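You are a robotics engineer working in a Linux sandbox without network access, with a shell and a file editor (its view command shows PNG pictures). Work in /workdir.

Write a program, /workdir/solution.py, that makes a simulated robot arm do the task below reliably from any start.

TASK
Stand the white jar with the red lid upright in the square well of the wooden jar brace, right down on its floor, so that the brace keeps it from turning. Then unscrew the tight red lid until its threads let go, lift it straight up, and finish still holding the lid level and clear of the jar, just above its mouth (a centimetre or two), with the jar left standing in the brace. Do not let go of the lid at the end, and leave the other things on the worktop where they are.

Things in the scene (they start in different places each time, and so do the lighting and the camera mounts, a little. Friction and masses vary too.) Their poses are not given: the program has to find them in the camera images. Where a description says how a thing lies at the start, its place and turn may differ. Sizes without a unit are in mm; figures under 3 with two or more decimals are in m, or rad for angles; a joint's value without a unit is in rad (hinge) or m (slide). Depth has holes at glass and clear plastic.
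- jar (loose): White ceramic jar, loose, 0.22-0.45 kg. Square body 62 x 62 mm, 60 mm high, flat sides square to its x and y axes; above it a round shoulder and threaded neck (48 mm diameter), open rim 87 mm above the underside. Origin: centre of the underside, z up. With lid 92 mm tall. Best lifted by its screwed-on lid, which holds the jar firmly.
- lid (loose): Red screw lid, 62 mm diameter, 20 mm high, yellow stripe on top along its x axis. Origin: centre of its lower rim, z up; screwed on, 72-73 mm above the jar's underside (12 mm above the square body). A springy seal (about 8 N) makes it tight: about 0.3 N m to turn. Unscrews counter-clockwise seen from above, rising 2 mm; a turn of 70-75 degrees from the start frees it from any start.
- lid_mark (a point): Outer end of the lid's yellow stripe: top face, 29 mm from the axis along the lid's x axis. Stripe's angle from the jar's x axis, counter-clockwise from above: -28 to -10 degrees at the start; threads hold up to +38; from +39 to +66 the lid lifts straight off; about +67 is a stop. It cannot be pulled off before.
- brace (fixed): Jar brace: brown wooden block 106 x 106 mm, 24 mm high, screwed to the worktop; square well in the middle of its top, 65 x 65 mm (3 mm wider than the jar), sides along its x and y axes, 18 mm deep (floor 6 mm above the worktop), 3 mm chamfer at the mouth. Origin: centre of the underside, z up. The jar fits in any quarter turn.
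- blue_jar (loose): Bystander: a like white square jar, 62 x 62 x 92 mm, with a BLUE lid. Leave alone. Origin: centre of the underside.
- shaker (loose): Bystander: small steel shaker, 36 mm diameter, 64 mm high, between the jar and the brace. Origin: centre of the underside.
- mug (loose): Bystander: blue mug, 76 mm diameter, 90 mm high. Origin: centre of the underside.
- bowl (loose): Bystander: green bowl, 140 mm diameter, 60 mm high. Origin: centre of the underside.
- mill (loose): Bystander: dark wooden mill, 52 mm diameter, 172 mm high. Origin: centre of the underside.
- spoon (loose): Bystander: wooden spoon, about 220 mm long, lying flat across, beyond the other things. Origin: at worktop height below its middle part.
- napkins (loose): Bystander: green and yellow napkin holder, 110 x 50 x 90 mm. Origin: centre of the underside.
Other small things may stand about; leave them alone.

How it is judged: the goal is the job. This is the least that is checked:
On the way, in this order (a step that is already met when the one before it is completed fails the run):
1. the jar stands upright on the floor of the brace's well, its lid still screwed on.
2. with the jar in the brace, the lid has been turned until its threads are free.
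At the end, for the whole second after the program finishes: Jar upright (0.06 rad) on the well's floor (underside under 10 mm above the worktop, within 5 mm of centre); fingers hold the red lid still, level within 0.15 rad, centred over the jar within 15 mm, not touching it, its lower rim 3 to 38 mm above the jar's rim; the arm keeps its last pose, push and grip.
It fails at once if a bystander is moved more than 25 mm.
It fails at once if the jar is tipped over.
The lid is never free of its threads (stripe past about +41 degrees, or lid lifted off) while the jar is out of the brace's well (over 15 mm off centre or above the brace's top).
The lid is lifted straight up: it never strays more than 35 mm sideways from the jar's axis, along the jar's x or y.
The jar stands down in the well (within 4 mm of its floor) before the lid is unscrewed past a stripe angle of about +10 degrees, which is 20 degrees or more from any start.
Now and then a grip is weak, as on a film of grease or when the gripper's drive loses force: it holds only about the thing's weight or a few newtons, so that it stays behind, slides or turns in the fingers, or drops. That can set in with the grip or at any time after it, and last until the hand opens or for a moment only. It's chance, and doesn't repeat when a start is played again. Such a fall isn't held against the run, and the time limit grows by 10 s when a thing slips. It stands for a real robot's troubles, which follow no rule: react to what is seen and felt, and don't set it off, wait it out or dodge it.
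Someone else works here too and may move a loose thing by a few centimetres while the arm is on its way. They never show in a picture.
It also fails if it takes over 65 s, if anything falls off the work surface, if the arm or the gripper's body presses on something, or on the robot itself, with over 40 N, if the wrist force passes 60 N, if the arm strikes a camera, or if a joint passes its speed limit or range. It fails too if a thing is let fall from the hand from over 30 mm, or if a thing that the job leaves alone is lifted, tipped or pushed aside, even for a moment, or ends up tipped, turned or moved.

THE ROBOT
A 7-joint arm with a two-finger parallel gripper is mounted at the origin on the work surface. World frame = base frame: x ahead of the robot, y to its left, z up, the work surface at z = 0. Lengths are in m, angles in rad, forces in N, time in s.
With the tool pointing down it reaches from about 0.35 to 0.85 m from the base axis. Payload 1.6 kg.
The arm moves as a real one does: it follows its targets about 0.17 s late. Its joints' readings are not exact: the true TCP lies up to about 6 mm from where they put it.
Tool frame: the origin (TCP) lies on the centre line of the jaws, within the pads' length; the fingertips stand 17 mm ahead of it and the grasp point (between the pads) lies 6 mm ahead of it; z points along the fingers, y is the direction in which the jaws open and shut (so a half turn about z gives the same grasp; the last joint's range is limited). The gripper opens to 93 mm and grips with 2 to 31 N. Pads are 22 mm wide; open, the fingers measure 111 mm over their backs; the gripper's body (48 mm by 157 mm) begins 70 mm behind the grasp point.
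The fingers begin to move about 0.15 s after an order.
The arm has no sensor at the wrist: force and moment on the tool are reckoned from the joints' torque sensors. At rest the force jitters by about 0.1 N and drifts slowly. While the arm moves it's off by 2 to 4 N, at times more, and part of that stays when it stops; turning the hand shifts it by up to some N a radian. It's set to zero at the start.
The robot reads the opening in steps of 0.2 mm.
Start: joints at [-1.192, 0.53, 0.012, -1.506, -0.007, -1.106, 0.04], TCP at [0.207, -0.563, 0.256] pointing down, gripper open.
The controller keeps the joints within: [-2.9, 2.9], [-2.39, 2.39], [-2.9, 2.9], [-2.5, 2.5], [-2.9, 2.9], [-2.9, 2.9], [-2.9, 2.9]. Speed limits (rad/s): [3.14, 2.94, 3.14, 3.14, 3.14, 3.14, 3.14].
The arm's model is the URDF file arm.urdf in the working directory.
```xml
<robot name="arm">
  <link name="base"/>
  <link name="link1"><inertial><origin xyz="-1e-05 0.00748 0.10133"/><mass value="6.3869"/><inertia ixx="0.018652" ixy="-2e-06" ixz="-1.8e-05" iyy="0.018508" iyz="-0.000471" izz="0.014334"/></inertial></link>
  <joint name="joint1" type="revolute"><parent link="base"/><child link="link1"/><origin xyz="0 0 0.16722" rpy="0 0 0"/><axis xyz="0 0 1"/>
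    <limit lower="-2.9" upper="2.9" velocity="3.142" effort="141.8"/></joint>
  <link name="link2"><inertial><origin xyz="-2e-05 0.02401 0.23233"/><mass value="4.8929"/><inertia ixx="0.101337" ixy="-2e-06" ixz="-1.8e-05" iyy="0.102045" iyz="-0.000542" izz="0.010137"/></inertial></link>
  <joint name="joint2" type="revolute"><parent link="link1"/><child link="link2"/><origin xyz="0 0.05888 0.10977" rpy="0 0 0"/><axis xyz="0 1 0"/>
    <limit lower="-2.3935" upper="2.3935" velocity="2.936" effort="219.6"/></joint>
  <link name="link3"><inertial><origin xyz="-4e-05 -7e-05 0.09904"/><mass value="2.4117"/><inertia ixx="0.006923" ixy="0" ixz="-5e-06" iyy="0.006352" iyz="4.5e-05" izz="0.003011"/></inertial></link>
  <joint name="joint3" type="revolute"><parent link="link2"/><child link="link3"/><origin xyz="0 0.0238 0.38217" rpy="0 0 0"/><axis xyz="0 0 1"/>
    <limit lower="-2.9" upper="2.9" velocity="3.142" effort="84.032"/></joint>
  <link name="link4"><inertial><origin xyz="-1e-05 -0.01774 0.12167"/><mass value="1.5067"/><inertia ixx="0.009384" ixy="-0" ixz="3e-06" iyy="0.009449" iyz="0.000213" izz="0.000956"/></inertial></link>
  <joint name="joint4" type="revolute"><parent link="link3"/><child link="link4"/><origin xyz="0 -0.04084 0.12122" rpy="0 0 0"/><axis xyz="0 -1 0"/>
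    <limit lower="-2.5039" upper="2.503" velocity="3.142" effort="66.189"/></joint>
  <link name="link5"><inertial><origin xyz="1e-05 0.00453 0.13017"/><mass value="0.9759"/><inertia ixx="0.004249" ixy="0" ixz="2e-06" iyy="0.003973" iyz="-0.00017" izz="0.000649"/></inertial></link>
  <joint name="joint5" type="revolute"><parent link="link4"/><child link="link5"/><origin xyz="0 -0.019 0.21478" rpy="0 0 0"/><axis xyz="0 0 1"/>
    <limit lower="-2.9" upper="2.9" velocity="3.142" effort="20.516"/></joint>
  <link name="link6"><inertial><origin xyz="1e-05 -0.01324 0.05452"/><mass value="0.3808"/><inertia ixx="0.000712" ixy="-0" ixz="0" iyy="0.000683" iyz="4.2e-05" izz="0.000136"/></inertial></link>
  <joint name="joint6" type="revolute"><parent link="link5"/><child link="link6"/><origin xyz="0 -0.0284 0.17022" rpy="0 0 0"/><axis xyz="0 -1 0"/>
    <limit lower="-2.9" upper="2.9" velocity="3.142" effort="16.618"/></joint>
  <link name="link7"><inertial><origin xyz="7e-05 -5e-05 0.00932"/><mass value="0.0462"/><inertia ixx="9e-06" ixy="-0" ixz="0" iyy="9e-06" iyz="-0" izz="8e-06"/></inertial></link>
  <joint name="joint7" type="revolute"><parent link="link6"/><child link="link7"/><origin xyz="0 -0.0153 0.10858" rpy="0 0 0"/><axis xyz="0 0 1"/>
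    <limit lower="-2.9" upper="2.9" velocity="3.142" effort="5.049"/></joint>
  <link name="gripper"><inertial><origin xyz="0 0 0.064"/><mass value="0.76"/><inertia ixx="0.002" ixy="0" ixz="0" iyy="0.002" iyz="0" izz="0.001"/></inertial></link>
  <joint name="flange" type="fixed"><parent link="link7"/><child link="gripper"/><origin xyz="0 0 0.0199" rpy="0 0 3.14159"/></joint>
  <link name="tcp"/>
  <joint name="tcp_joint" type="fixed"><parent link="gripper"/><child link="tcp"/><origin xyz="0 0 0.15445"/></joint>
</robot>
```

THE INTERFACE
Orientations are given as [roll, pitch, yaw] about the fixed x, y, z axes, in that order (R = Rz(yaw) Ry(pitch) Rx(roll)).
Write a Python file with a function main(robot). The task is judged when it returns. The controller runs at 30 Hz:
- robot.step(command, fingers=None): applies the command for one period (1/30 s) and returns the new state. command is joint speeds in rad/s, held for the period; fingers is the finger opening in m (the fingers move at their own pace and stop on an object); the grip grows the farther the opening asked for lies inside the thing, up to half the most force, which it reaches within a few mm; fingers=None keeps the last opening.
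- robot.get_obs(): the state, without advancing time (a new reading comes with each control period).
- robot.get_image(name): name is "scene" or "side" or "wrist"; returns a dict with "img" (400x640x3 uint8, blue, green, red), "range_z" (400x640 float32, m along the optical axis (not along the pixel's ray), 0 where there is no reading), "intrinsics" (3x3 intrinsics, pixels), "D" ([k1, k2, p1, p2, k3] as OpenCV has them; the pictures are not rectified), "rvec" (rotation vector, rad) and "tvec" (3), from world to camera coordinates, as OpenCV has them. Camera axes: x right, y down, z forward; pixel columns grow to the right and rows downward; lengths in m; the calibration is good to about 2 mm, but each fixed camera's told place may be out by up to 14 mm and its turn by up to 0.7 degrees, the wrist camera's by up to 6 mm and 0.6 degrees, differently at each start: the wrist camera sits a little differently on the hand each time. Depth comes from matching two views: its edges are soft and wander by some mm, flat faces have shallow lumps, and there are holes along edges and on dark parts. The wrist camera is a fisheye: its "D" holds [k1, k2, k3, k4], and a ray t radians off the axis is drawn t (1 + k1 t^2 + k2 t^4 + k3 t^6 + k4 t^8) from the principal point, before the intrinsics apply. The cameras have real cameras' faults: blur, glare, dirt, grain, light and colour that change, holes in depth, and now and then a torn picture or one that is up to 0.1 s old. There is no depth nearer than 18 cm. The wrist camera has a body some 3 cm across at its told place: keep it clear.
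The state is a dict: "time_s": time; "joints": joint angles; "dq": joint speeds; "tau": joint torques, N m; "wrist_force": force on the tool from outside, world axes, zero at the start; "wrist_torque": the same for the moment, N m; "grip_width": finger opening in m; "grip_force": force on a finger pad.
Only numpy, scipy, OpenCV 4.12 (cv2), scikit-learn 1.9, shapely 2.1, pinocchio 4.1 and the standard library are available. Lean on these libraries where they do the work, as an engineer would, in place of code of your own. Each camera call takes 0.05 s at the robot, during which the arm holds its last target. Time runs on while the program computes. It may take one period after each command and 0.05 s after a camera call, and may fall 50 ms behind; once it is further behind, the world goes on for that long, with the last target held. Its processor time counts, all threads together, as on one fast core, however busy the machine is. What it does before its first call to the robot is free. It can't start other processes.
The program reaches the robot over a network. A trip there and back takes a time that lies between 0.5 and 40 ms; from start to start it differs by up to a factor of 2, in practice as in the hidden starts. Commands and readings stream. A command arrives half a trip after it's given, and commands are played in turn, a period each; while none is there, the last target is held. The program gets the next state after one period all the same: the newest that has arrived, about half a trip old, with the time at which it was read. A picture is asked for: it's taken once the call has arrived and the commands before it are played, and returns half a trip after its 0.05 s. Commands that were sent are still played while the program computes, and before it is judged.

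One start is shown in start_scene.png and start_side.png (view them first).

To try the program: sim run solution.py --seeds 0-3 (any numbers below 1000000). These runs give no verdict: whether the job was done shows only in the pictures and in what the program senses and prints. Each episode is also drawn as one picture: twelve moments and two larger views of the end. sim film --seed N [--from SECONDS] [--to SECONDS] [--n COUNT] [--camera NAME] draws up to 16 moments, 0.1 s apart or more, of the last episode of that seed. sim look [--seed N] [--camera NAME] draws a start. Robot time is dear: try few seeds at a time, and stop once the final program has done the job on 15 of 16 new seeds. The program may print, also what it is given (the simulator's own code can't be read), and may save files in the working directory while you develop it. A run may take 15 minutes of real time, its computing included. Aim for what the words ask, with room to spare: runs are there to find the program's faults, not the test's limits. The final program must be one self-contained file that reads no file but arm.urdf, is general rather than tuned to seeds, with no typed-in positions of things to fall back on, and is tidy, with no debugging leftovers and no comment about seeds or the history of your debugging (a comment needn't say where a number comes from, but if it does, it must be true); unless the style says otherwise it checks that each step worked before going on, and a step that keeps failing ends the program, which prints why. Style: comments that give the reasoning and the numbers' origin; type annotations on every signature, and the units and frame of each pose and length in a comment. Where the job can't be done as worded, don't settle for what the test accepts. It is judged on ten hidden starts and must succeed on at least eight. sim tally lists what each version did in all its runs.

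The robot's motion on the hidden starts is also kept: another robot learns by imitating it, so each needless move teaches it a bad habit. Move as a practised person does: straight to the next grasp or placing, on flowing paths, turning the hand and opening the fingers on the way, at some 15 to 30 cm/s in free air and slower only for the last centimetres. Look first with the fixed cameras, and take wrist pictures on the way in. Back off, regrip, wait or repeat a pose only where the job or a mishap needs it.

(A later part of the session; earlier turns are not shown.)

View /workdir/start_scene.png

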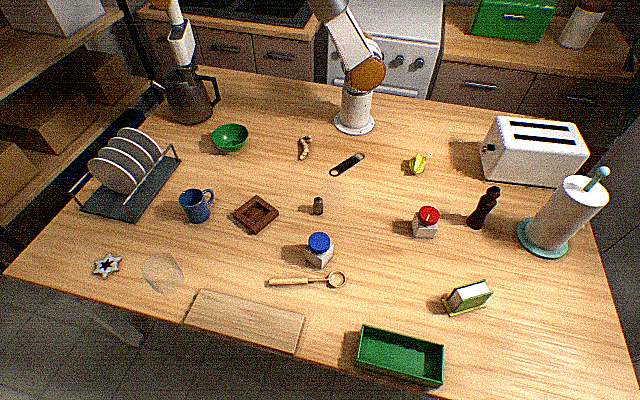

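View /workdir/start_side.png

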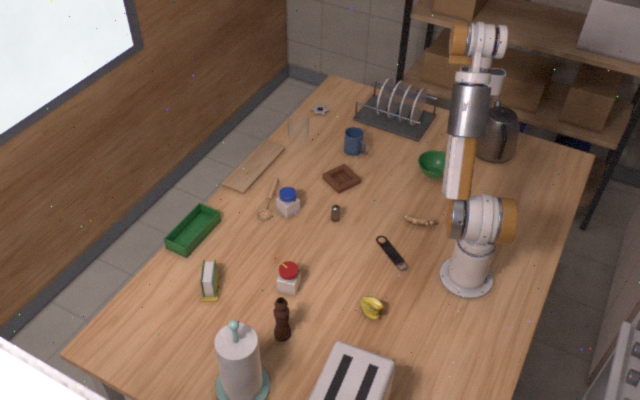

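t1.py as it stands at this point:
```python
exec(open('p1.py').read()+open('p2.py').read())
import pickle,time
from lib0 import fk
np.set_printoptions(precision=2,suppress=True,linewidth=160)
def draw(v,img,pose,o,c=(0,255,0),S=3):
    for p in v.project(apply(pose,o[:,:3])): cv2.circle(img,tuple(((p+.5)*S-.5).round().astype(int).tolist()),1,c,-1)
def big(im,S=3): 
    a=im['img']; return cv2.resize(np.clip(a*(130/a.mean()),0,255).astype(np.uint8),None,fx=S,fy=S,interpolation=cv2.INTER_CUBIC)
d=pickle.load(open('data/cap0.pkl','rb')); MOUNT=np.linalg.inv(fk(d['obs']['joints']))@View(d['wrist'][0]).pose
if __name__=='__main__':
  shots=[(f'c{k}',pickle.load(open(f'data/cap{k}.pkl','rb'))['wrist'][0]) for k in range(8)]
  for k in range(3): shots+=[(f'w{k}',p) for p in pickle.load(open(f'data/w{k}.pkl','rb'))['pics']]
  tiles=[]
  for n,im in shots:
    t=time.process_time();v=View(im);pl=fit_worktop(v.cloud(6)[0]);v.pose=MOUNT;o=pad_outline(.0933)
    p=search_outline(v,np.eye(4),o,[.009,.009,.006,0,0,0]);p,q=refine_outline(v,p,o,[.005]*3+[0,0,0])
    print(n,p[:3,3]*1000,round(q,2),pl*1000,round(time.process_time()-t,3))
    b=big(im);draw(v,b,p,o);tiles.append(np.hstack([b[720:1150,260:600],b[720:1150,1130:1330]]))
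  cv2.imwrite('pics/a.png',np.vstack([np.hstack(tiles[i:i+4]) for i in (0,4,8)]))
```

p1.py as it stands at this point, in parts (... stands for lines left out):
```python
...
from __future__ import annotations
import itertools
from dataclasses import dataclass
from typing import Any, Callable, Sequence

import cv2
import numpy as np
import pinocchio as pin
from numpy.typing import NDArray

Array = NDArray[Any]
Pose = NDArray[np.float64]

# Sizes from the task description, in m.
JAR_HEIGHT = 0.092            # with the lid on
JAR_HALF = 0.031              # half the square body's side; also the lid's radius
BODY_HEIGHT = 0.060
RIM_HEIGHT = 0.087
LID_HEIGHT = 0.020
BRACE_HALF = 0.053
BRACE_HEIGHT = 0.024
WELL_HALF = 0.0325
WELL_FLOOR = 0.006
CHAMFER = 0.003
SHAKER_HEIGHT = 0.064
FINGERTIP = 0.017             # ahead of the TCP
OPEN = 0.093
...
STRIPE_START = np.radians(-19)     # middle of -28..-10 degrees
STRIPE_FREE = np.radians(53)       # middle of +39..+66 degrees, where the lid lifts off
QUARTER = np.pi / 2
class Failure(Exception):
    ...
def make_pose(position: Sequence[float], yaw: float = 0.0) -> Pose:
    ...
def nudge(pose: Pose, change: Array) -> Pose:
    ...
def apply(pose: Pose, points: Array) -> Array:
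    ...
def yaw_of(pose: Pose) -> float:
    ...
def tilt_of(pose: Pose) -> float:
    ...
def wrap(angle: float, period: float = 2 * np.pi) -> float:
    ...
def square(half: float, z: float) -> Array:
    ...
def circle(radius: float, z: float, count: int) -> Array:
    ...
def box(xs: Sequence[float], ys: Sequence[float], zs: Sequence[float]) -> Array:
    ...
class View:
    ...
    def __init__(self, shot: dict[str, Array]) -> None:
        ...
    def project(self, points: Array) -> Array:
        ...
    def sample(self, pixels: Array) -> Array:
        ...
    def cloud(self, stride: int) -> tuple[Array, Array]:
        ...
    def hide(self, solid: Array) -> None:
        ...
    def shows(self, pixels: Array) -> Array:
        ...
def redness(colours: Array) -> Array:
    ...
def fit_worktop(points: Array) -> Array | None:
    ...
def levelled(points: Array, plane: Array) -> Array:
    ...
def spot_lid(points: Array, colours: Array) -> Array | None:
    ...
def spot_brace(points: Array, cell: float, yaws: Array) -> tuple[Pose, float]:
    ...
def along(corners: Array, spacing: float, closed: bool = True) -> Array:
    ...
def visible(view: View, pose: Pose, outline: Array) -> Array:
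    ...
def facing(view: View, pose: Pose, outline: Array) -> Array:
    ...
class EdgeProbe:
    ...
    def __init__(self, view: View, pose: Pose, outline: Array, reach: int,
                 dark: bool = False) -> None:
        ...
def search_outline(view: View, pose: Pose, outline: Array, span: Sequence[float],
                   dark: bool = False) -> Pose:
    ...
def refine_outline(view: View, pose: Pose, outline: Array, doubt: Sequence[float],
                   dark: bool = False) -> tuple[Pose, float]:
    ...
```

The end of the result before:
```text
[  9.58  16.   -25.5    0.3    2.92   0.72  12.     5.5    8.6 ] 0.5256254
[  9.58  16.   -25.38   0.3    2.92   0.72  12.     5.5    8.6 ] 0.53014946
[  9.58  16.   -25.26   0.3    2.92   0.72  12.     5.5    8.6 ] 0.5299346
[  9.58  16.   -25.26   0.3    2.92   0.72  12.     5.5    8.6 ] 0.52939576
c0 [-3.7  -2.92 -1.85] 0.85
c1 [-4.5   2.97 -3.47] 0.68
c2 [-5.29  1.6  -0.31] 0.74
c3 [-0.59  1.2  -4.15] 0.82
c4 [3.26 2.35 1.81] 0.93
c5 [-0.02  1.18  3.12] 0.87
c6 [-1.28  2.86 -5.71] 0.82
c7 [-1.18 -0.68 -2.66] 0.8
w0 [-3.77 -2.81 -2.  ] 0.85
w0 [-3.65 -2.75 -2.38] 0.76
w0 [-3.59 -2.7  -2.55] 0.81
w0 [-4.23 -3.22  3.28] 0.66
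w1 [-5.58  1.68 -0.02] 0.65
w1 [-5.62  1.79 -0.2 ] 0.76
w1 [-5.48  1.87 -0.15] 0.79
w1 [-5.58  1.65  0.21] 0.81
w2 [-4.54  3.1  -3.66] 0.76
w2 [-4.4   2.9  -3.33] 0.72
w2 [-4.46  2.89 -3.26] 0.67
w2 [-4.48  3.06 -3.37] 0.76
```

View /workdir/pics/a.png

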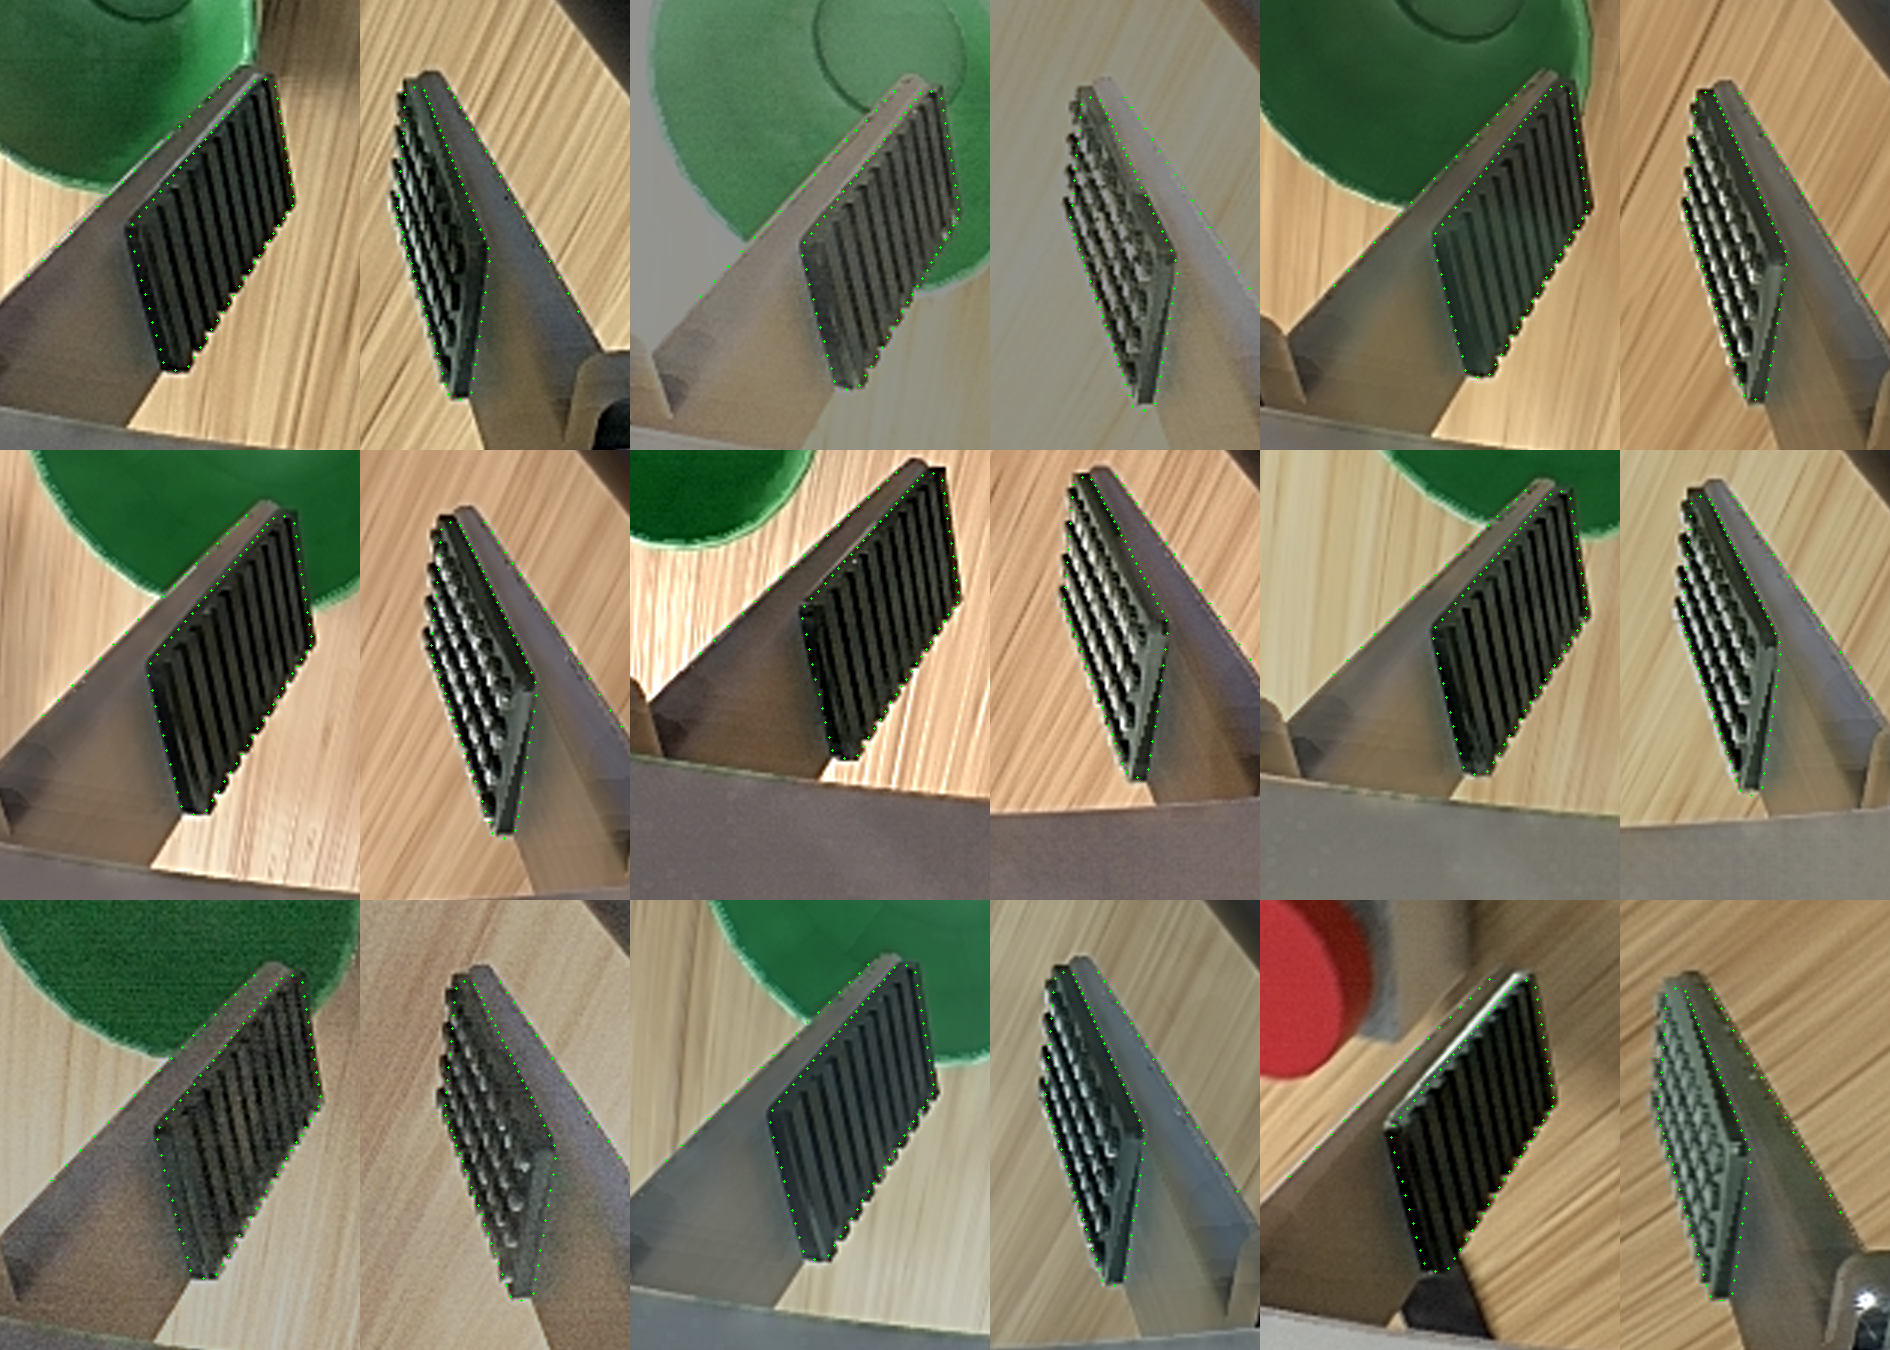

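```bash
cd /workdir; cat > p2.py <<'E'


def finger_outline(opening: float) -> Array:
    """Both pads' silhouettes and the fingers' backs (tool frame, m), clockwise as the wrist
    camera sees them. The sizes were fitted to its pictures."""
    face, back, half, tip, root = 0.0005, 0.0029, 0.0098, 0.016, -0.0253
    pad = np.array([[half, face, tip], [-half, face, tip], [-half, face, root],
                    [-half, back, root], [half, back, root], [half, back, tip]])
    spine = np.array([[0.011, 0.0086, -0.040], [0.011, 0.0055, 0.014]])
    pad, spine = (part + [0, opening / 2, 0] for part in (pad, spine))
    mirror = [1, -1, 1]
    return np.vstack([along(pad[::-1], 0.002), along(spine[::-1], 0.003, closed=False),
                      along(pad * mirror, 0.002), along(spine * mirror, 0.003, closed=False)])


# The lid is a 24-sided prism with a corner at the stripe; this is its mean radius.
LID_OUTLINE = along(circle(0.0308, 0.0, 72), 0.003)
LID_SOLID = np.vstack([circle(0.033, 0.0, 16), circle(0.032, -LID_HEIGHT - 0.003, 16)])
BODY_TOP = square(JAR_HALF, BODY_HEIGHT - JAR_HEIGHT)
BODY_BOTTOM = square(JAR_HALF, -JAR_HEIGHT)


def spot_lid_top(view: View, guess: Array) -> Array:
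    """Centre (world, m) of the reddest lid-sized disc within 9 cm of `guess`, at its height."""
    cell, half = 0.003, 42
    grid = np.dstack([*np.mgrid[-half:half + 1, -half:half + 1] * cell, np.zeros((2 * half + 1,) * 2)])
    pixels = view.project(guess + grid)
    red = (np.clip(redness(view.sample(pixels)), 0, 1) * view.shows(pixels)).astype(np.float32)
    radius = np.hypot(*np.mgrid[-13:14, -13:14]) * cell
    disc, rim = radius < JAR_HALF, (radius >= JAR_HALF) & (radius < 0.039)
    match = cv2.filter2D(red, -1, (disc / disc.sum() - 0.7 * rim / rim.sum()).astype(np.float32))
    match[np.linalg.norm(grid, axis=-1) > 0.09] = -1
    return guess + grid[np.unravel_index(match.argmax(), match.shape)]


def fit_lid(view: View, guess: Pose, span: Sequence[float], tilt: float) -> Pose | None:
    """The lid's pose, x along its stripe, or None if no striped red disc is found.

    It is sought within `span` (m; x, y, z) of `guess`, and may be tilted from it by `tilt` (rad).
    """
    outline = visible(view, guess, LID_OUTLINE)
    if len(outline) < len(LID_OUTLINE) / 2:
        return None
    lid = search_outline(view, guess, outline, [*span, 0, 0, 0])
    for _ in range(2):
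        lid, share = refine_outline(view, lid, outline, [0.004, 0.004, 0.004, tilt, tilt, 0])

    # Rings on the top face: the stripe is where they are least red.
    rings = np.stack([circle(radius, 0.0, 360) for radius in np.linspace(0.012, 0.026, 8)])
    red = redness(view.sample(view.project(apply(lid, rings)))).mean(axis=0)
    pale = np.median(red) - red
    if share < 0.6 or np.median(red) < 0.15 or pale.max() < 0.15:
        return None
    near = np.convolve(np.r_[pale[-8:], pale, pale[:8]], np.ones(17), "valid").argmax() + np.arange(-20, 21)
    stripe = np.average(near, weights=np.maximum(pale[near % 360] - 0.25 * pale.max(), 1e-6))
    return lid @ make_pose([0, 0, 0], np.radians(stripe))


def body_outline(view: View, jar: Pose) -> Array:
    """The edges of the jar's square body (jar frame, m) that the camera can see."""
    edges = np.vstack([along(BODY_TOP, 0.002), facing(view, jar, along(BODY_BOTTOM, 0.002))])
    return visible(view, jar, edges)


def fit_jar(view: View, lid: Pose, tilt: float) -> Pose | None:
    """The pose of the jar under a lid that is still tight, or None if its body can't be made out.

    Its tilt may differ from the lid's estimate by about `tilt` (rad).
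    """
    rim = visible(view, lid, LID_OUTLINE)
    view.hide(apply(lid, LID_SOLID))
    jar = lid @ make_pose([0, 0, 0], -STRIPE_START)
    outline = body_outline(view, jar)
    if len(outline) < 20:
        return None
    jar = search_outline(view, jar, outline, [0, 0, 0, tilt, tilt, np.radians(13)])
    outline = body_outline(view, jar)
    if len(outline) < 20:
        return None
    turn = (np.linalg.inv(jar) @ lid)[:3, :3]
    both = np.vstack([outline, np.c_[rim[:, :3] @ turn.T, rim[:, 3:] @ turn.T]])
    jar, _ = refine_outline(view, jar, both, [0.001, 0.001, 0.001, tilt, tilt, 0.05])
    return jar if refine_outline(view, jar, outline, np.zeros(6))[1] > 0.45 else None


def fit_brace(view: View, guess: Pose, span: float) -> Pose | None:
    """The brace's pose within `span` (m) of `guess`, whose height is kept; None if it isn't seen."""
    outline = visible(view, guess, np.vstack([
        along(square(BRACE_HALF, BRACE_HEIGHT), 0.0025),
        facing(view, guess, along(square(BRACE_HALF, 0.0), 0.005)),
        along(square(WELL_HALF + CHAMFER, BRACE_HEIGHT), 0.005),
        along(square(WELL_HALF, BRACE_HEIGHT - CHAMFER), 0.005)]))
    # Only edges in both directions fix both coordinates.
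    if np.abs(outline[:, 3:5]).sum(axis=0).min() < 12:
        return None
    brace = search_outline(view, guess, outline, [span, span, 0, 0, 0, np.radians(5)])
    brace, share = refine_outline(view, brace, outline, [0.003, 0.003, 0, 0, 0, 0.05])
    return brace if share > 0.5 else None
E
cat > t3.py <<'E'
from t1 import *
tiles=[]
for k in range(8):
    d=pickle.load(open(f'data/cap{k}.pkl','rb'))
    for n in('scene','side'):
        t=time.process_time();v=View(d[n][0]);P,C=v.cloud(1);w=(np.hypot(P[:,0],P[:,1])<.85)&(P[:,0]>.25)&(abs(P[:,1])<.55);P,C=P[w],C[w];P=levelled(P,fit_worktop(P))
        b,s=spot_brace(P,.004 if n=='scene' else .005,np.radians(np.arange(0,90,7.5)));print(k,n,spot_lid(P,C)*1000,b[:2,3]*1000,round(np.degrees(yaw_of(b))),round(s,2),round(time.process_time()-t,3))
for k,off in enumerate([(-3.7,-2.8,-2),(-5.5,1.7,0),(-4.5,3,-3.4)]):
    d=pickle.load(open(f'data/w{k}.pkl','rb'));row=[]
    for i,im in enumerate(d['pics']):
        t=time.process_time();v=View(im);v.pose=v.pose@np.linalg.inv(MOUNT)@make_pose(-np.array(off)/1000)@MOUNT
        P,C=v.cloud(3);pl=fit_worktop(P);z=pl@[*v.pose[:2,3],1];b=big(im,2)
        lid=fit_lid(v,make_pose(spot_lid_top(v,np.r_[d['jar'][:2],z+.092])),[.006,.006,.003],0);s=f'{k} {im["tag"]} z={z*1000:.1f} '
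        if lid is not None:
            jar=fit_jar(v,lid,0);draw(v,b,lid,LID_OUTLINE,S=2);s+=f'lid {lid[:3,3]*1000} {np.degrees(yaw_of(lid)):.1f} '
            if jar is not None: s+=f'jar {np.degrees(yaw_of(jar)):.1f} ';draw(v,b,jar,body_outline(v,jar),S=2)
        P=levelled(P,pl);P=P[abs(P[:,:2]-d['br'][1:3]).max(1)<.1]
        if len(P)>500:
            br,sc=spot_brace(P,.003,d['br'][3]+np.radians([-6,-3,0,3,6]));br[2,3]=pl@[*br[:2,3],1];s+=f'depth {br[:2,3]*1000} {sc:.2f} '
            br=fit_brace(v,br,.005)
            if br is not None: s+=f'brace {br[:3,3]*1000} {np.degrees(yaw_of(br)):.1f}';draw(v,b,br,along(square(.053,.024),.003),S=2)
        print(s,round(time.process_time()-t,3))
        if i in(1,4,5,6):row.append(cv2.resize(b,(640,400),interpolation=cv2.INTER_AREA))
    tiles.append(np.vstack(row))
cv2.imwrite('pics/a.png',np.hstack(tiles))
E
OMP_NUM_THREADS=1 python3 t3.py
```

```text
0 scene [ 426.62 -131.29   90.47] [595. 179.] 82 1.35 0.123
0 side [ 403.62 -132.77   89.98] [584.51 169.5 ] 0 0.74 0.088
1 scene [439.82 237.26  92.26] [487.02 -56.97] 15 1.13 0.1
1 side [422.09 248.72  92.23] [484.51 -65.5 ] 7 0.54 0.083
2 scene [480.07 266.97  91.67] [495.01 -48.94] 68 1.18 0.102
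2 side [498.   271.87  92.05] [529.54 -55.27] 68 0.54 0.083
3 scene [ 454.21 -210.57   90.88] [519.   103.01] 68 1.19 0.101
3 side [ 445.78 -212.21   86.56] [524.55  89.54] 68 0.46 0.083
4 scene [ 559.27 -249.09   90.27] [531.   331.01] 60 1.28 0.1
4 side [ 552.49 -230.07   94.02] [544.55 344.55] 60 0.9 0.082
5 scene [513.98 133.02  91.4 ] [ 451.03 -168.99] 68 0.93 0.103
5 side [508.02 144.17  93.09] [ 454.51 -165.41] 68 0.46 0.08
6 scene [474.1  230.12  91.63] [ 467.02 -140.98] 82 0.97 0.096
6 side [461.76 250.49  84.86] [ 464.52 -130.43] 75 0.41 0.081
7 scene [494.82 -53.91  92.04] [547.01 147.04] 15 1.34 0.095
7 side [502.42 -48.51  88.78] [564.55 149.56] 15 0.73 0.082
0 move z=2.6 lid [ 414.91 -131.59   91.42] 24.5 jar 44.4  0.023
0 move z=2.5 lid [ 415.03 -132.03   91.63] 22.6 jar 42.5  0.021
0 jar z=2.5 lid [ 416.17 -133.     93.97] 22.0 jar 43.6 depth [592.74 182.52] 0.16  0.03
0 jar z=2.2 lid [ 416.   -133.47   93.42] 22.1 jar 43.7  0.021
0 jar z=2.1 lid [ 415.95 -133.73   93.18] 22.4 jar 43.7  0.021
0 move z=2.4 depth [592.54 179.58] 0.99 brace [592.02 179.9    3.79] 86.4 0.029
0 brace z=3.4 depth [592.58 179.52] 1.77 brace [593.02 180.25   3.19] 85.2 0.032
0 brace z=3.2 depth [592.53 179.55] 1.78 brace [593.53 179.79   2.93] 85.1 0.03
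1 move z=2.3 depth [507.52 -60.39] 1.20  0.028
1 move z=2.6 lid [484.15 259.61  92.37] -20.3 jar -4.3 depth [507.53 -60.44] 1.54 brace [508.5  -56.09   2.55] 64.5 0.034
1 jar z=3.2 lid [483.9  257.84  93.71] -27.6 jar -5.2 depth [509.49 -60.13] 0.72 brace [507.53 -57.41   2.03] 64.3 0.034
1 jar z=3.0 lid [483.8  257.69  93.51] -27.6 jar -5.5 depth [507.21 -60.4 ] 0.57 brace [507.25 -57.31   2.02] 63.8 0.032
1 jar z=2.9 lid [483.77 257.62  93.53] -27.8 jar -6.0 depth [507.93 -60.07] 0.44 brace [507.04 -57.34   2.01] 63.8 0.031
1 move z=2.8 lid [483.59 257.97  91.8 ] -26.2 jar -7.5 depth [507.91 -60.49] 1.29 brace [507.89 -57.52   2.26] 64.3 0.035
1 brace z=2.8 depth [507.54 -60.47] 1.79 brace [507.72 -59.98   2.39] 64.4 0.028
1 brace z=2.6 depth [507.56 -60.44] 1.79 brace [507.85 -60.31   2.13] 64.4 0.027
2 move z=0.8 depth [499.5  -56.43] 1.21 brace [498.88 -52.64   2.79] 14.2 0.027
2 move z=0.9 depth [499.55 -59.5 ] 1.61  0.028
2 jar z=1.4 lid [438.09 239.78  91.64] -23.4 jar -9.4 depth [496.91 -56.46] 0.89 brace [498.68 -56.53  -2.61] 13.9 0.033
2 jar z=1.3 lid [438.65 239.06  91.92] -23.9 jar -9.8 depth [497.88 -59.41] 0.76 brace [499.17 -57.7   -2.59] 13.7 0.034
2 jar z=1.3 lid [438.93 238.67  92.13] -24.2 jar -10.3 depth [496.6  -59.09] 0.49 brace [499.78 -58.41  -2.55] 13.7 0.032
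2 move z=1.2 lid [437.73 239.61  92.29] -21.2 jar -11.3 depth [499.51 -59.48] 1.42  0.035
2 brace z=1.3 depth [496.56 -59.48] 1.78 brace [498.39 -58.85   1.18] 13.1 0.03
2 brace z=1.2 depth [496.52 -59.49] 1.80 brace [498.65 -59.94   1.04] 13.2 0.027
```

```bash
cd /workdir; python3 - <<'E'
s=open('p2.py').read()
a=s.index('def spot_lid_top');b=s.index('def body_outline')
s=s[:a]+'''def spot_lid_top(view: View, guesses: Array, reach: float) -> Array:
    """Centre (world, m) of the reddest lid-sized disc within `reach` (m) of one of `guesses` and
    level with it."""
    cell = 0.002
    half = int((reach + 0.04) / cell)
    x, y = np.mgrid[-half:half + 1, -half:half + 1] * cell
    grid = np.dstack([x, y, np.zeros_like(x)])
    radius = np.hypot(*np.mgrid[-19:20, -19:20]) * cell
    disc, rim = radius < JAR_HALF, (radius >= JAR_HALF) & (radius < 0.038)
    kernel = (disc / disc.sum() - 0.7 * rim / rim.sum()).astype(np.float32)
    found = []
    for guess in guesses:
        pixels = view.project(guess + grid)
        red = np.clip(redness(view.sample(pixels)), 0, 1) * view.shows(pixels)
        match = np.where(np.hypot(x, y) < reach, cv2.filter2D(red, -1, kernel), -1)
        found.append((match.max(), guess + grid[np.unravel_index(match.argmax(), match.shape)]))
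    return max(found, key=lambda pair: pair[0])[1]


def fit_lid(view: View, guess: Pose, tilt: float) -> Pose | None:
    """The lid's pose, x along its stripe, or None if no striped red disc is found.

    It is sought within a few millimetres of `guess`, and may be tilted from it by `tilt` (rad).
    """
    outline = visible(view, guess, LID_OUTLINE)
    if len(outline) < len(LID_OUTLINE) / 2:
        return None
    lid = search_outline(view, guess, outline, [0.006, 0.005, 0.008, 0, 0, 0])
    for _ in range(2):
        lid, share = refine_outline(view, lid, outline, [0.004, 0.004, 0.004, tilt, tilt, 0])

    # Rings on the top face: the stripe is where they are least red.
    rings = np.stack([circle(radius, 0.0, 360) for radius in np.linspace(0.012, 0.026, 8)])
    red = redness(view.sample(view.project(apply(lid, rings)))).mean(axis=0)
    pale = np.median(red) - red
    if share < 0.6 or np.median(red) < 0.15 or pale.max() < 0.15:
        return None
    degrees = uniform_filter1d(pale, 17, mode="wrap").argmax() + np.arange(-20, 21)
    stripe = np.average(degrees, weights=np.maximum(pale[degrees % 360] - pale.max() / 4, 1e-6))
    return lid @ make_pose([0, 0, 0], np.radians(stripe))


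'''+s[b:]
s=s.replace('''# The lid is a 24-sided prism with a corner at the stripe; this is its mean radius.
LID_OUTLINE = along(circle(0.0308''','''# The lid is faceted: its top measures a little under the nominal radius in the pictures.
LID_OUTLINE = along(circle(0.0306''')
open('p2.py','w').write(s)
s=open('p1.py').read()
s=s.replace("from numpy.typing import NDArray\n","from numpy.typing import NDArray\nfrom scipy.ndimage import uniform_filter1d\n")
open('p1.py','w').write(s)
E
cat > p3.py <<'E'


# ------------------------------------------------------------------------------------- arm

PERIOD = 1 / 30               # s
FLIP = np.diag([1.0, -1.0, -1.0, 1.0])  # tool frame <-> hand frame: same origin and x, z up
MAX_JOINT_SPEED = 2.4         # rad/s, four fifths of the lowest limit
JOINT_RANGE = np.array([2.9, 2.39, 2.9, 2.5, 2.9, 2.9, 2.9]) - 0.05  # rad, either way


@dataclass
class Stroke:
    """One smooth change of the hand's place. Strokes overlap and add up, which rounds corners."""

    change: Array    # x, y, z (world, m), roll, pitch, yaw (rad)
    start: float     # s on the arm's clock
    duration: float  # s
    ramp: float      # s to gain speed and to lose it again, at most half the duration

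    def progress(self, clock: float) -> float:
        """Share of the change made by `clock` (s): cosine ramps with even speed between."""
        time = min(max(clock - self.start, 0.0), self.duration)
        if time > self.duration / 2:
            return 1 - self.progress(self.start + self.duration - time - 1e-9)
        ramping = min(time, self.ramp)
        way = (ramping - self.ramp / np.pi * np.sin(np.pi * ramping / self.ramp)) / 2
        return (way + time - ramping) / (self.duration - self.ramp)


class Arm:
    """Plays overlapping strokes of the hand frame as joint speeds, one period at a time."""

    def __init__(self, robot: Any) -> None:
        self.model = pin.buildModelFromUrdf("arm.urdf")
        self.data = self.model.createData()
        self.tcp = self.model.getFrameId("tcp")
        self.robot = robot
        self.state = robot.get_obs()
        self.joints = np.array(self.state["joints"])       # the controller's target, rad
        self.place = self.place_of(self.hand(self.joints), 0.0)  # the same, as a Stroke has it
        self.strokes: list[Stroke] = []
        self.clock = 0.0                                   # s of commands sent
        self.fingers = OPEN

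    def hand(self, joints: Array | None = None) -> Pose:
        """Pose of the hand frame at these joint angles (rad), or else at the measured ones."""
        pin.framesForwardKinematics(self.model, self.data,
                                    self.state["joints"] if joints is None else joints)
        return self.data.oMf[self.tcp].homogeneous @ FLIP

    @staticmethod
    def place_of(pose: Pose, near_yaw: float) -> Array:
        """x, y, z (m), roll, pitch, yaw (rad) of a pose, the yaw within a half turn of `near_yaw`."""
        roll, pitch, yaw = pin.rpy.matrixToRpy(pose[:3, :3].copy())
        return np.r_[pose[:3, 3], roll, pitch, near_yaw + wrap(yaw - near_yaw)]

    def goal(self) -> Array:
        """The place (m, rad) at which the strokes under way will leave the hand."""
        return self.place + sum(s.change * (1 - s.progress(self.clock)) for s in self.strokes)

    def way_to(self, pose: Pose) -> Array:
        """The change (m, rad) that would make the strokes under way end at `pose`."""
        goal = self.goal()
        return self.place_of(pose, goal[5]) - goal

    def add(self, change: Array, duration: float, start: float | None = None,
            ramp: float = np.inf) -> float:
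        """Begin a stroke now or at `start` (s on the clock); returns the time at which it ends."""
        start = self.clock if start is None else max(start, self.clock)
        self.strokes.append(Stroke(np.array(change, float), start, duration,
                                   min(ramp, duration / 2)))
        return start + duration

    def step(self) -> None:
        """Send one period of the strokes under way."""
        for stroke in self.strokes:
            share = stroke.progress(self.clock + PERIOD) - stroke.progress(self.clock)
            self.place = self.place + share * stroke.change
        self.clock += PERIOD
        self.strokes = [s for s in self.strokes if s.start + s.duration > self.clock]

        joints, turn = self.joints.copy(), pin.rpy.rpyToMatrix(self.place[3:])
        for _ in range(2):
            pose = self.hand(joints)
            error = np.r_[self.place[:3] - pose[:3, 3], pin.log3(turn @ pose[:3, :3].T)]
            jacobian = pin.computeFrameJacobian(self.model, self.data, joints, self.tcp,
                                                pin.LOCAL_WORLD_ALIGNED)
            jacobian[:, 2] = 0  # The spare third joint stays put, which keeps the elbow up.
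            joints += jacobian.T @ np.linalg.solve(jacobian @ jacobian.T + 1e-5 * np.eye(6), error)
        if np.any(np.abs(joints) > JOINT_RANGE):
            raise Failure("the move would take a joint out of its range")
        speeds = (joints - self.joints) / PERIOD
        speeds /= max(1.0, np.abs(speeds).max() / MAX_JOINT_SPEED)
        self.joints += speeds * PERIOD
        self.state = self.robot.step(speeds, self.fingers)

    def brake(self) -> None:
        """Drop the strokes under way; the arm's own lag makes the stop a soft one."""
        self.strokes = []

    def stop_at_contact(self) -> None:
        """Drop the strokes and take the target, which runs ahead, back to the hand's height."""
        self.brake()
        self.add(rise(self.hand()[2, 3] - self.place[2]), 2 * PERIOD)


def rise(height: float) -> Array:
    """The change of place that lifts the hand by `height` (m)."""
    return np.array([0, 0, height, 0, 0, 0.0])


def sideways(change: Array) -> Array:
    """A change of place (m, rad) without its vertical part."""
    return change - rise(change[2])


def travel_time(change: Array, ramp: float) -> float:
    """Seconds for a change of place in free air, given the time (s) to gain speed."""
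    speed, turn_speed = 0.28, 1.2  # m/s, rad/s
    needed = max(np.linalg.norm(change[:3]) / speed, np.linalg.norm(change[3:]) / turn_speed)
    return float(needed + ramp if needed > ramp else max(2 * np.sqrt(needed * ramp), 0.3))


# ------------------------------------------------------------------------------------ eyes

class WristCamera:
    """The wrist camera, with its told mount corrected by what it sees of worktop and fingers."""

    def __init__(self, arm: Arm) -> None:
        self.arm = arm
        self.shifts: list[Array] = []  # true minus told place (tool frame, m), one a picture
        for _ in range(4):
            view = View(arm.robot.get_image("wrist"))
            tool = arm.hand() @ FLIP
            self.told = np.linalg.inv(tool) @ view.pose  # camera in the tool frame
            plane = fit_worktop(view.cloud(5)[0])
            if plane is None:
                continue
            # The worktop is level, so its slope in the depth picture is the camera's tilt error.
            untilted = nudge(view.pose, np.array([0, 0, 0, -plane[1], plane[0], 0]))
            self.mount = np.linalg.inv(tool) @ untilted
            self.calibrate(view)
            if self.shifts:
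                return
        raise Failure("the wrist camera does not show the worktop and the fingers")

    def calibrate(self, view: View) -> None:
        """Refine the camera's place from where the open fingers appear in `view`."""
        world_pose, outline = view.pose, finger_outline(self.arm.state["grip_width"])
        view.pose = self.mount.copy()
        view.pose[:3, 3] = self.told[:3, 3]
        fingers = search_outline(view, np.eye(4), outline, [0.008, 0.008, 0.007, 0, 0, 0], True)
        fingers, share = refine_outline(view, fingers, outline, [0.005] * 3 + [0] * 3, True)
        view.pose = world_pose
        if share > 0.5:
            self.shifts.append(-fingers[:3, 3])
            self.mount[:3, 3] = self.told[:3, 3] + np.median(self.shifts, axis=0)

    def look(self, calibrate: bool = False) -> tuple[View, Pose]:
        """Take a picture; returns it with the pose that the hand had when it was taken."""
        view = View(self.arm.robot.get_image("wrist"))
        tool = view.pose @ np.linalg.inv(self.told)
        if calibrate:
            self.calibrate(view)
        view.pose = tool @ self.mount
        inner = self.arm.state["grip_width"] / 2
        for side in (1, -1):
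            view.hide(apply(tool, box([-0.012, 0.012], [side * inner, side * (inner + 0.01)],
                                      [-0.055, FINGERTIP + 0.001])))
        view.hidden[-30:] = 1  # the gripper's body
        return view, tool @ FLIP


def survey(robot: Any) -> tuple[Array, Pose, Array]:
    """From the fixed cameras: the lid's top (world, m), the brace's pose, and the points (world,
    m) of whatever stands on the worktop. Their mounts leave all of it up to 25 mm out."""
    lid, brace, things = None, None, None
    # The scene camera is nearer and its depth is cleaner; the side one only fills in.
    for name in ("scene", "scene", "side", "side"):
        points, colours = View(robot.get_image(name)).cloud(1)
        radius = np.hypot(points[:, 0], points[:, 1])
        in_reach = (radius > 0.25) & (radius < 0.9) & (points[:, 0] > 0) & (points[:, 2] > -0.04)
        plane = fit_worktop(points[in_reach])
        if plane is None:
            continue
        points, colours = levelled(points[in_reach], plane), colours[in_reach]
        if things is None:
            things = points[(points[:, 2] > 0.04) & (points[:, 2] < 0.235)]  # below the hand
        if lid is None:
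            lid = spot_lid(points, colours)
        if brace is None:
            match, score = spot_brace(points, 0.005, np.radians(np.arange(0, 90, 7.5)))
            brace = match if score > (0.7 if name == "scene" else 0.4) else None
        if lid is not None and brace is not None:
            return lid, brace, things[np.linalg.norm(things[:, :2] - lid[:2], axis=1) > 0.05]
    raise Failure(f"the fixed cameras do not show the {'red lid' if lid is None else 'brace'}")
E
cat > p4.py <<'E'


# ------------------------------------------------------------------------------------- job

GRIP_DEPTH = 0.005     # TCP below the lid's top, m: the fingertips then just pass its lower rim
SHUT = 0.050           # opening asked for on the lid, m: far enough inside it for the full grip
HOVER = 0.050          # TCP above its grasp height where the slow last stretch begins, m
LID_GAP = 0.016        # the lid's lower rim above the jar's rim at the end, m
THREAD_RISE = 0.002    # m, from the task description
TIME_LIMIT = 60.0      # s, short of the task's 65


class Mishap(Exception):
    """Something went wrong that a new grip can mend; the message says what."""


class Job:
    """The task, step by step. Every pose kept here is the latest estimate."""

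    def __init__(self, robot: Any) -> None:
        self.arm = Arm(robot)
        lid_top, self.brace, self.things = survey(robot)
        self.camera = WristCamera(self.arm)
        self.lid = make_pose(lid_top)
        self.held = np.eye(4)                   # the lid in the hand frame, while gripped
        self.stripes: list[float] = []          # the tight lid's stripe from the jar's x axis, rad
        self.brace_seen = False                 # by the wrist camera
        self.seated = False
        self.gripping = False

    # ---- moving and sensing

    def step(self) -> None:
        """One period of motion, watching the clock and the grip."""
        self.arm.step()
        state = self.arm.state
        if state["time_s"] > TIME_LIMIT:
            raise Failure("out of time")
        if self.gripping and state["grip_width"] < 2 * JAR_HALF - 0.006:
            raise Mishap("the lid has slipped out of the fingers")

    def run_to(self, clock: float) -> None:
        """Keep moving until `clock` (s on the arm's clock)."""
        while self.arm.clock < clock - 1e-6:
            self.step()

    def stripe_at_start(self) -> float:
        """The tight lid's stripe from the jar's x axis, rad."""
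        return float(np.median(self.stripes)) if self.stripes else STRIPE_START

    def see_loose_lid(self) -> bool:
        view, _ = self.camera.look(calibrate=True)
        top = spot_lid_top(view, self.lid[None, :3, 3], 0.08)
        lid = fit_lid(view, make_pose(top), 0.0)
        if lid is None:
            return False
        self.lid = lid
        jar = fit_jar(view, lid, 0.0)
        if jar is not None:
            self.stripes.append(wrap(yaw_of(lid) - yaw_of(jar)))
        print(' lid',self.arm.state['time_s'],lid[:3,3].round(4),np.degrees(self.stripes).round(1),(np.array(self.camera.shifts[-1])*1000).round(1))
        return True

    def see_held(self):
        view, hand = self.camera.look()
        lid = hand @ self.held
        lid = fit_lid(view, lid, 0.01)
        if lid is None:
            raise Mishap('lost')
        self.held = np.linalg.inv(hand) @ lid
        self.lid = lid
        print(' held',self.arm.state['time_s'],(self.held[:3,3]*1000).round(1),np.degrees(pin.rpy.matrixToRpy(self.held[:3,:3].copy())).round(1))
        return view, hand

    def see_brace(self):
        view, hand = self.see_held()
        jar = fit_jar(view, self.lid, 0.01)
        if jar is not None:
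            print('  jar', np.degrees(wrap(yaw_of(self.lid) - yaw_of(jar))), np.degrees(pin.rpy.matrixToRpy((np.linalg.inv(hand)@jar)[:3,:3].copy())).round(1))
        jar = self.lid @ make_pose([0,0,0], -self.stripe_at_start())
        view.hide(apply(jar, np.vstack([square(0.033, -0.031), square(0.033, -JAR_HEIGHT)])))
        points = view.cloud(3)[0]
        plane = fit_worktop(points)
        points = levelled(points, plane)
        points = points[(np.abs(points[:, :2] - self.brace[:2, 3]).max(axis=1) < 0.11) & (points[:,2] < 0.04)]
        brace, score = spot_brace(points, 0.003, yaw_of(self.brace) + np.radians([-5, 0, 5]))
        print('  depth', brace[:2,3].round(4), score)
        if self.brace_seen: brace = self.brace.copy()
        brace[2, 3] = plane @ [*brace[:2, 3], 1]
        brace = fit_brace(view, brace, 0.005)
        if brace is not None:
            self.brace, self.brace_seen = brace, True
            print('  brace', brace[:3,3].round(4), np.degrees(yaw_of(brace)), 'jar z', jar[2,3]-JAR_HEIGHT)

    def grasp(self):
        arm = self.arm
        yaw = np.arctan2(self.lid[1, 3], self.lid[0, 3])
        def aim(): return make_pose(self.lid[:3, 3] - [0, 0, GRIP_DEPTH], yaw)
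        way = arm.way_to(aim())
        there = arm.add(sideways(way), travel_time(sideways(way), 0.7), ramp=0.7)
        hover = arm.add(rise(way[2] + HOVER), 1.6, there - 1.2)
        end = arm.add(rise(-HOVER), 1.0, hover - 0.35)
        for when in (there - 0.25, there + 0.1, hover + 0.1):
            self.run_to(when)
            if self.see_loose_lid():
                arm.add(arm.way_to(aim()), 0.5)
        self.run_to(end)
        arm.fingers = SHUT
        t = arm.clock
        while arm.state['grip_force'] < 10 and arm.clock < t + 2: self.step()
        self.step()
        self.held = np.linalg.inv(arm.hand()) @ self.lid
        self.gripping = True

    def seat(self):
        arm = self.arm
        stripe = yaw_of(self.lid) - self.stripe_at_start()
        quarter = round((stripe - yaw_of(self.brace)) / QUARTER)
        def aim():
            return self.brace @ make_pose([0, 0, WELL_FLOOR + JAR_HEIGHT], quarter * QUARTER + self.stripe_at_start()) @ np.linalg.inv(self.held)
        self.brace[2, 3] = self.lid[2, 3] - JAR_HEIGHT
        t = arm.clock
        arm.add(rise(0.088), 0.9)
        way = sideways(arm.way_to(aim()))
        there = arm.add(way, travel_time(way, 0.6), t + 0.45, ramp=0.6)
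        self.run_to(t + 0.4); self.see_held()
        above = arm.add(rise(arm.way_to(aim())[2] + 0.028), 1.0, there - 0.1)
        end = arm.add(rise(-0.026), 1.3, above - 0.2, ramp=0.4)
        for when in (there - 0.25, there + 0.25, above - 0.15):
            self.run_to(when)
            self.see_brace()
            arm.add(arm.way_to(aim()) + rise(0.002), 0.45)
        end = arm.add(rise(-0.008), 1.2, end - 0.3, ramp=0.2)
        base = arm.state['wrist_force'][2]
        while arm.clock < end:
            self.step()
            if arm.state['wrist_force'][2] - base > 8:
                arm.stop_at_contact(); print('contact', arm.state['time_s'], arm.hand()[2,3]-aim()[2,3]); break
        self.run_to(arm.clock + 0.2)
        self.see_brace()
        self.jar_yaw = yaw_of(self.brace) + quarter * QUARTER

    def unscrew(self):
        arm = self.arm
        lid = arm.hand(arm.joints) @ self.held
        turn = wrap(self.jar_yaw + STRIPE_FREE + 0.03 - yaw_of(lid))
        goal = nudge(lid, np.array([0, 0, THREAD_RISE, 0, 0, turn])) @ np.linalg.inv(self.held)
        self.run_to(arm.add(arm.way_to(goal), 1.9, ramp=0.5) + 0.2)
        self.see_brace()
        print('stripe', np.degrees(wrap(yaw_of(self.lid) - self.jar_yaw)))
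        up = self.brace[2, 3] + WELL_FLOOR + RIM_HEIGHT + LID_GAP + LID_HEIGHT - self.lid[2, 3]
        self.run_to(arm.add(rise(up), 0.9) + 0.3)
        self.see_held()


def main(robot: Any) -> None:
    try:
        job = Job(robot)
        job.grasp(); job.seat(); job.unscrew()
    except (Failure, Mishap) as failure:
        print(f"Stopped: {failure}.")
E
cat > wrap.txt <<'E'


_main = main
class _Rec:
    def __init__(s,r): s.r=r;s.log=[];s.pics=[]
    def get_obs(s): return s.r.get_obs()
    def step(s,c,f=None):
        o=s.r.step(c,f);s.log.append(dict(o,cmd=np.array(c),f=f));return o
    def get_image(s,n):
        im=s.r.get_image(n);s.pics.append(dict(im,name=n,n=len(s.log),obs=s.log[-1] if s.log else s.r.get_obs()));return im
def main(robot):
    import pickle,time
    r=_Rec(robot)
    try: _main(r)
    finally:
        name='data/r%d.pkl'%(time.time()*1000%1e8); pickle.dump(dict(log=r.log,pics=r.pics),open(name,'wb')); print(name)
E
cat > build.sh <<'E'
cat p1.py p2.py p3.py p4.py > solution.py; cat solution.py wrap.txt > dev.py
E
sh build.sh; sim run dev.py --seeds 0
```

```text
seed 0: ran (15.33 s, 0.14 s of it while the program computed)
  peaks (forces smoothed over 0.04 s; joint_speed as a share of its limit): {'wrist_N': 7.66, 'joint_speed': 0.33}
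  printed:
     lid 3.7083 [0.4386 0.2383 0.0937] [-11.4] [ 5.  -4.6  2.7]
     lid 4.1417 [0.4393 0.2382 0.0945] [-11.4 -12.9] [ 4.9 -4.5  2.8]
     lid 4.6083 [0.439  0.238  0.0934] [-11.4 -12.9 -14.6] [ 4.9 -4.5  2.8]
     held 5.975 [0.6 0.2 5.4] [ -0.1   0.1 -53.1]
     held 7.55 [1.  0.2 6. ] [ -0.3   0.2 -52.9]
      jar -13.68112470185428 [ -0.3   0.5 -39.2]
      depth [ 0.499  -0.0639] 0.8374412059783936
      brace [ 0.4988 -0.0608  0.0023] 12.65552410616387 jar z 0.09171051255492899
     held 8.1167 [0.7 0.1 5.5] [ -0.3   0.4 -53. ]
      jar -13.517965870608265 [ -0.1   0.4 -39.5]
      depth [ 0.4964 -0.0632] 1.014561414718628
      brace [ 0.4981 -0.0619  0.002 ] 13.356661393311818 jar z 0.08623859140230941
     held 8.6833 [0.3 0.1 5. ] [ -0.2   0.7 -52.9]
      jar -13.500072601807437 [  0.1   0.2 -39.4]
      depth [ 0.4956 -0.0614] 0.9468575716018677
      brace [ 0.4981 -0.0617  0.002 ] 13.30995019217631 jar z 0.042396055910891045
    contact 10.325 -0.0003394432359535571
     held 10.525 [ 0.6 -0.   5.6] [  0.    1.1 -52. ]
      jar -12.157599618243552 [ -0.7   2.1 -39.9]
      depth [ 0.4956 -0.0642] 0.9089729189872742
      brace [ 0.498  -0.0616  0.0019] 13.261857313392328 jar z 0.007959550605799975
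     held 12.6917 [0.9 0.2 5.9] [ -0.5   0.6 -52.9]
      jar -32.81158163348341 [  0.    0.6 -20.1]
      depth [ 0.4985 -0.064 ] 0.9075056314468384
      brace [ 0.4984 -0.0615  0.0018] 13.256582995784676 jar z 0.010679751005899116
    stripe 53.78379554106719
     held 13.9583 [0.6 0.3 5.3] [ -0.6   0.3 -53. ]
    data/r14074508.pkl
seed 0 drawn, picture: /workdir/pics/film_12_0.png
1 run
```

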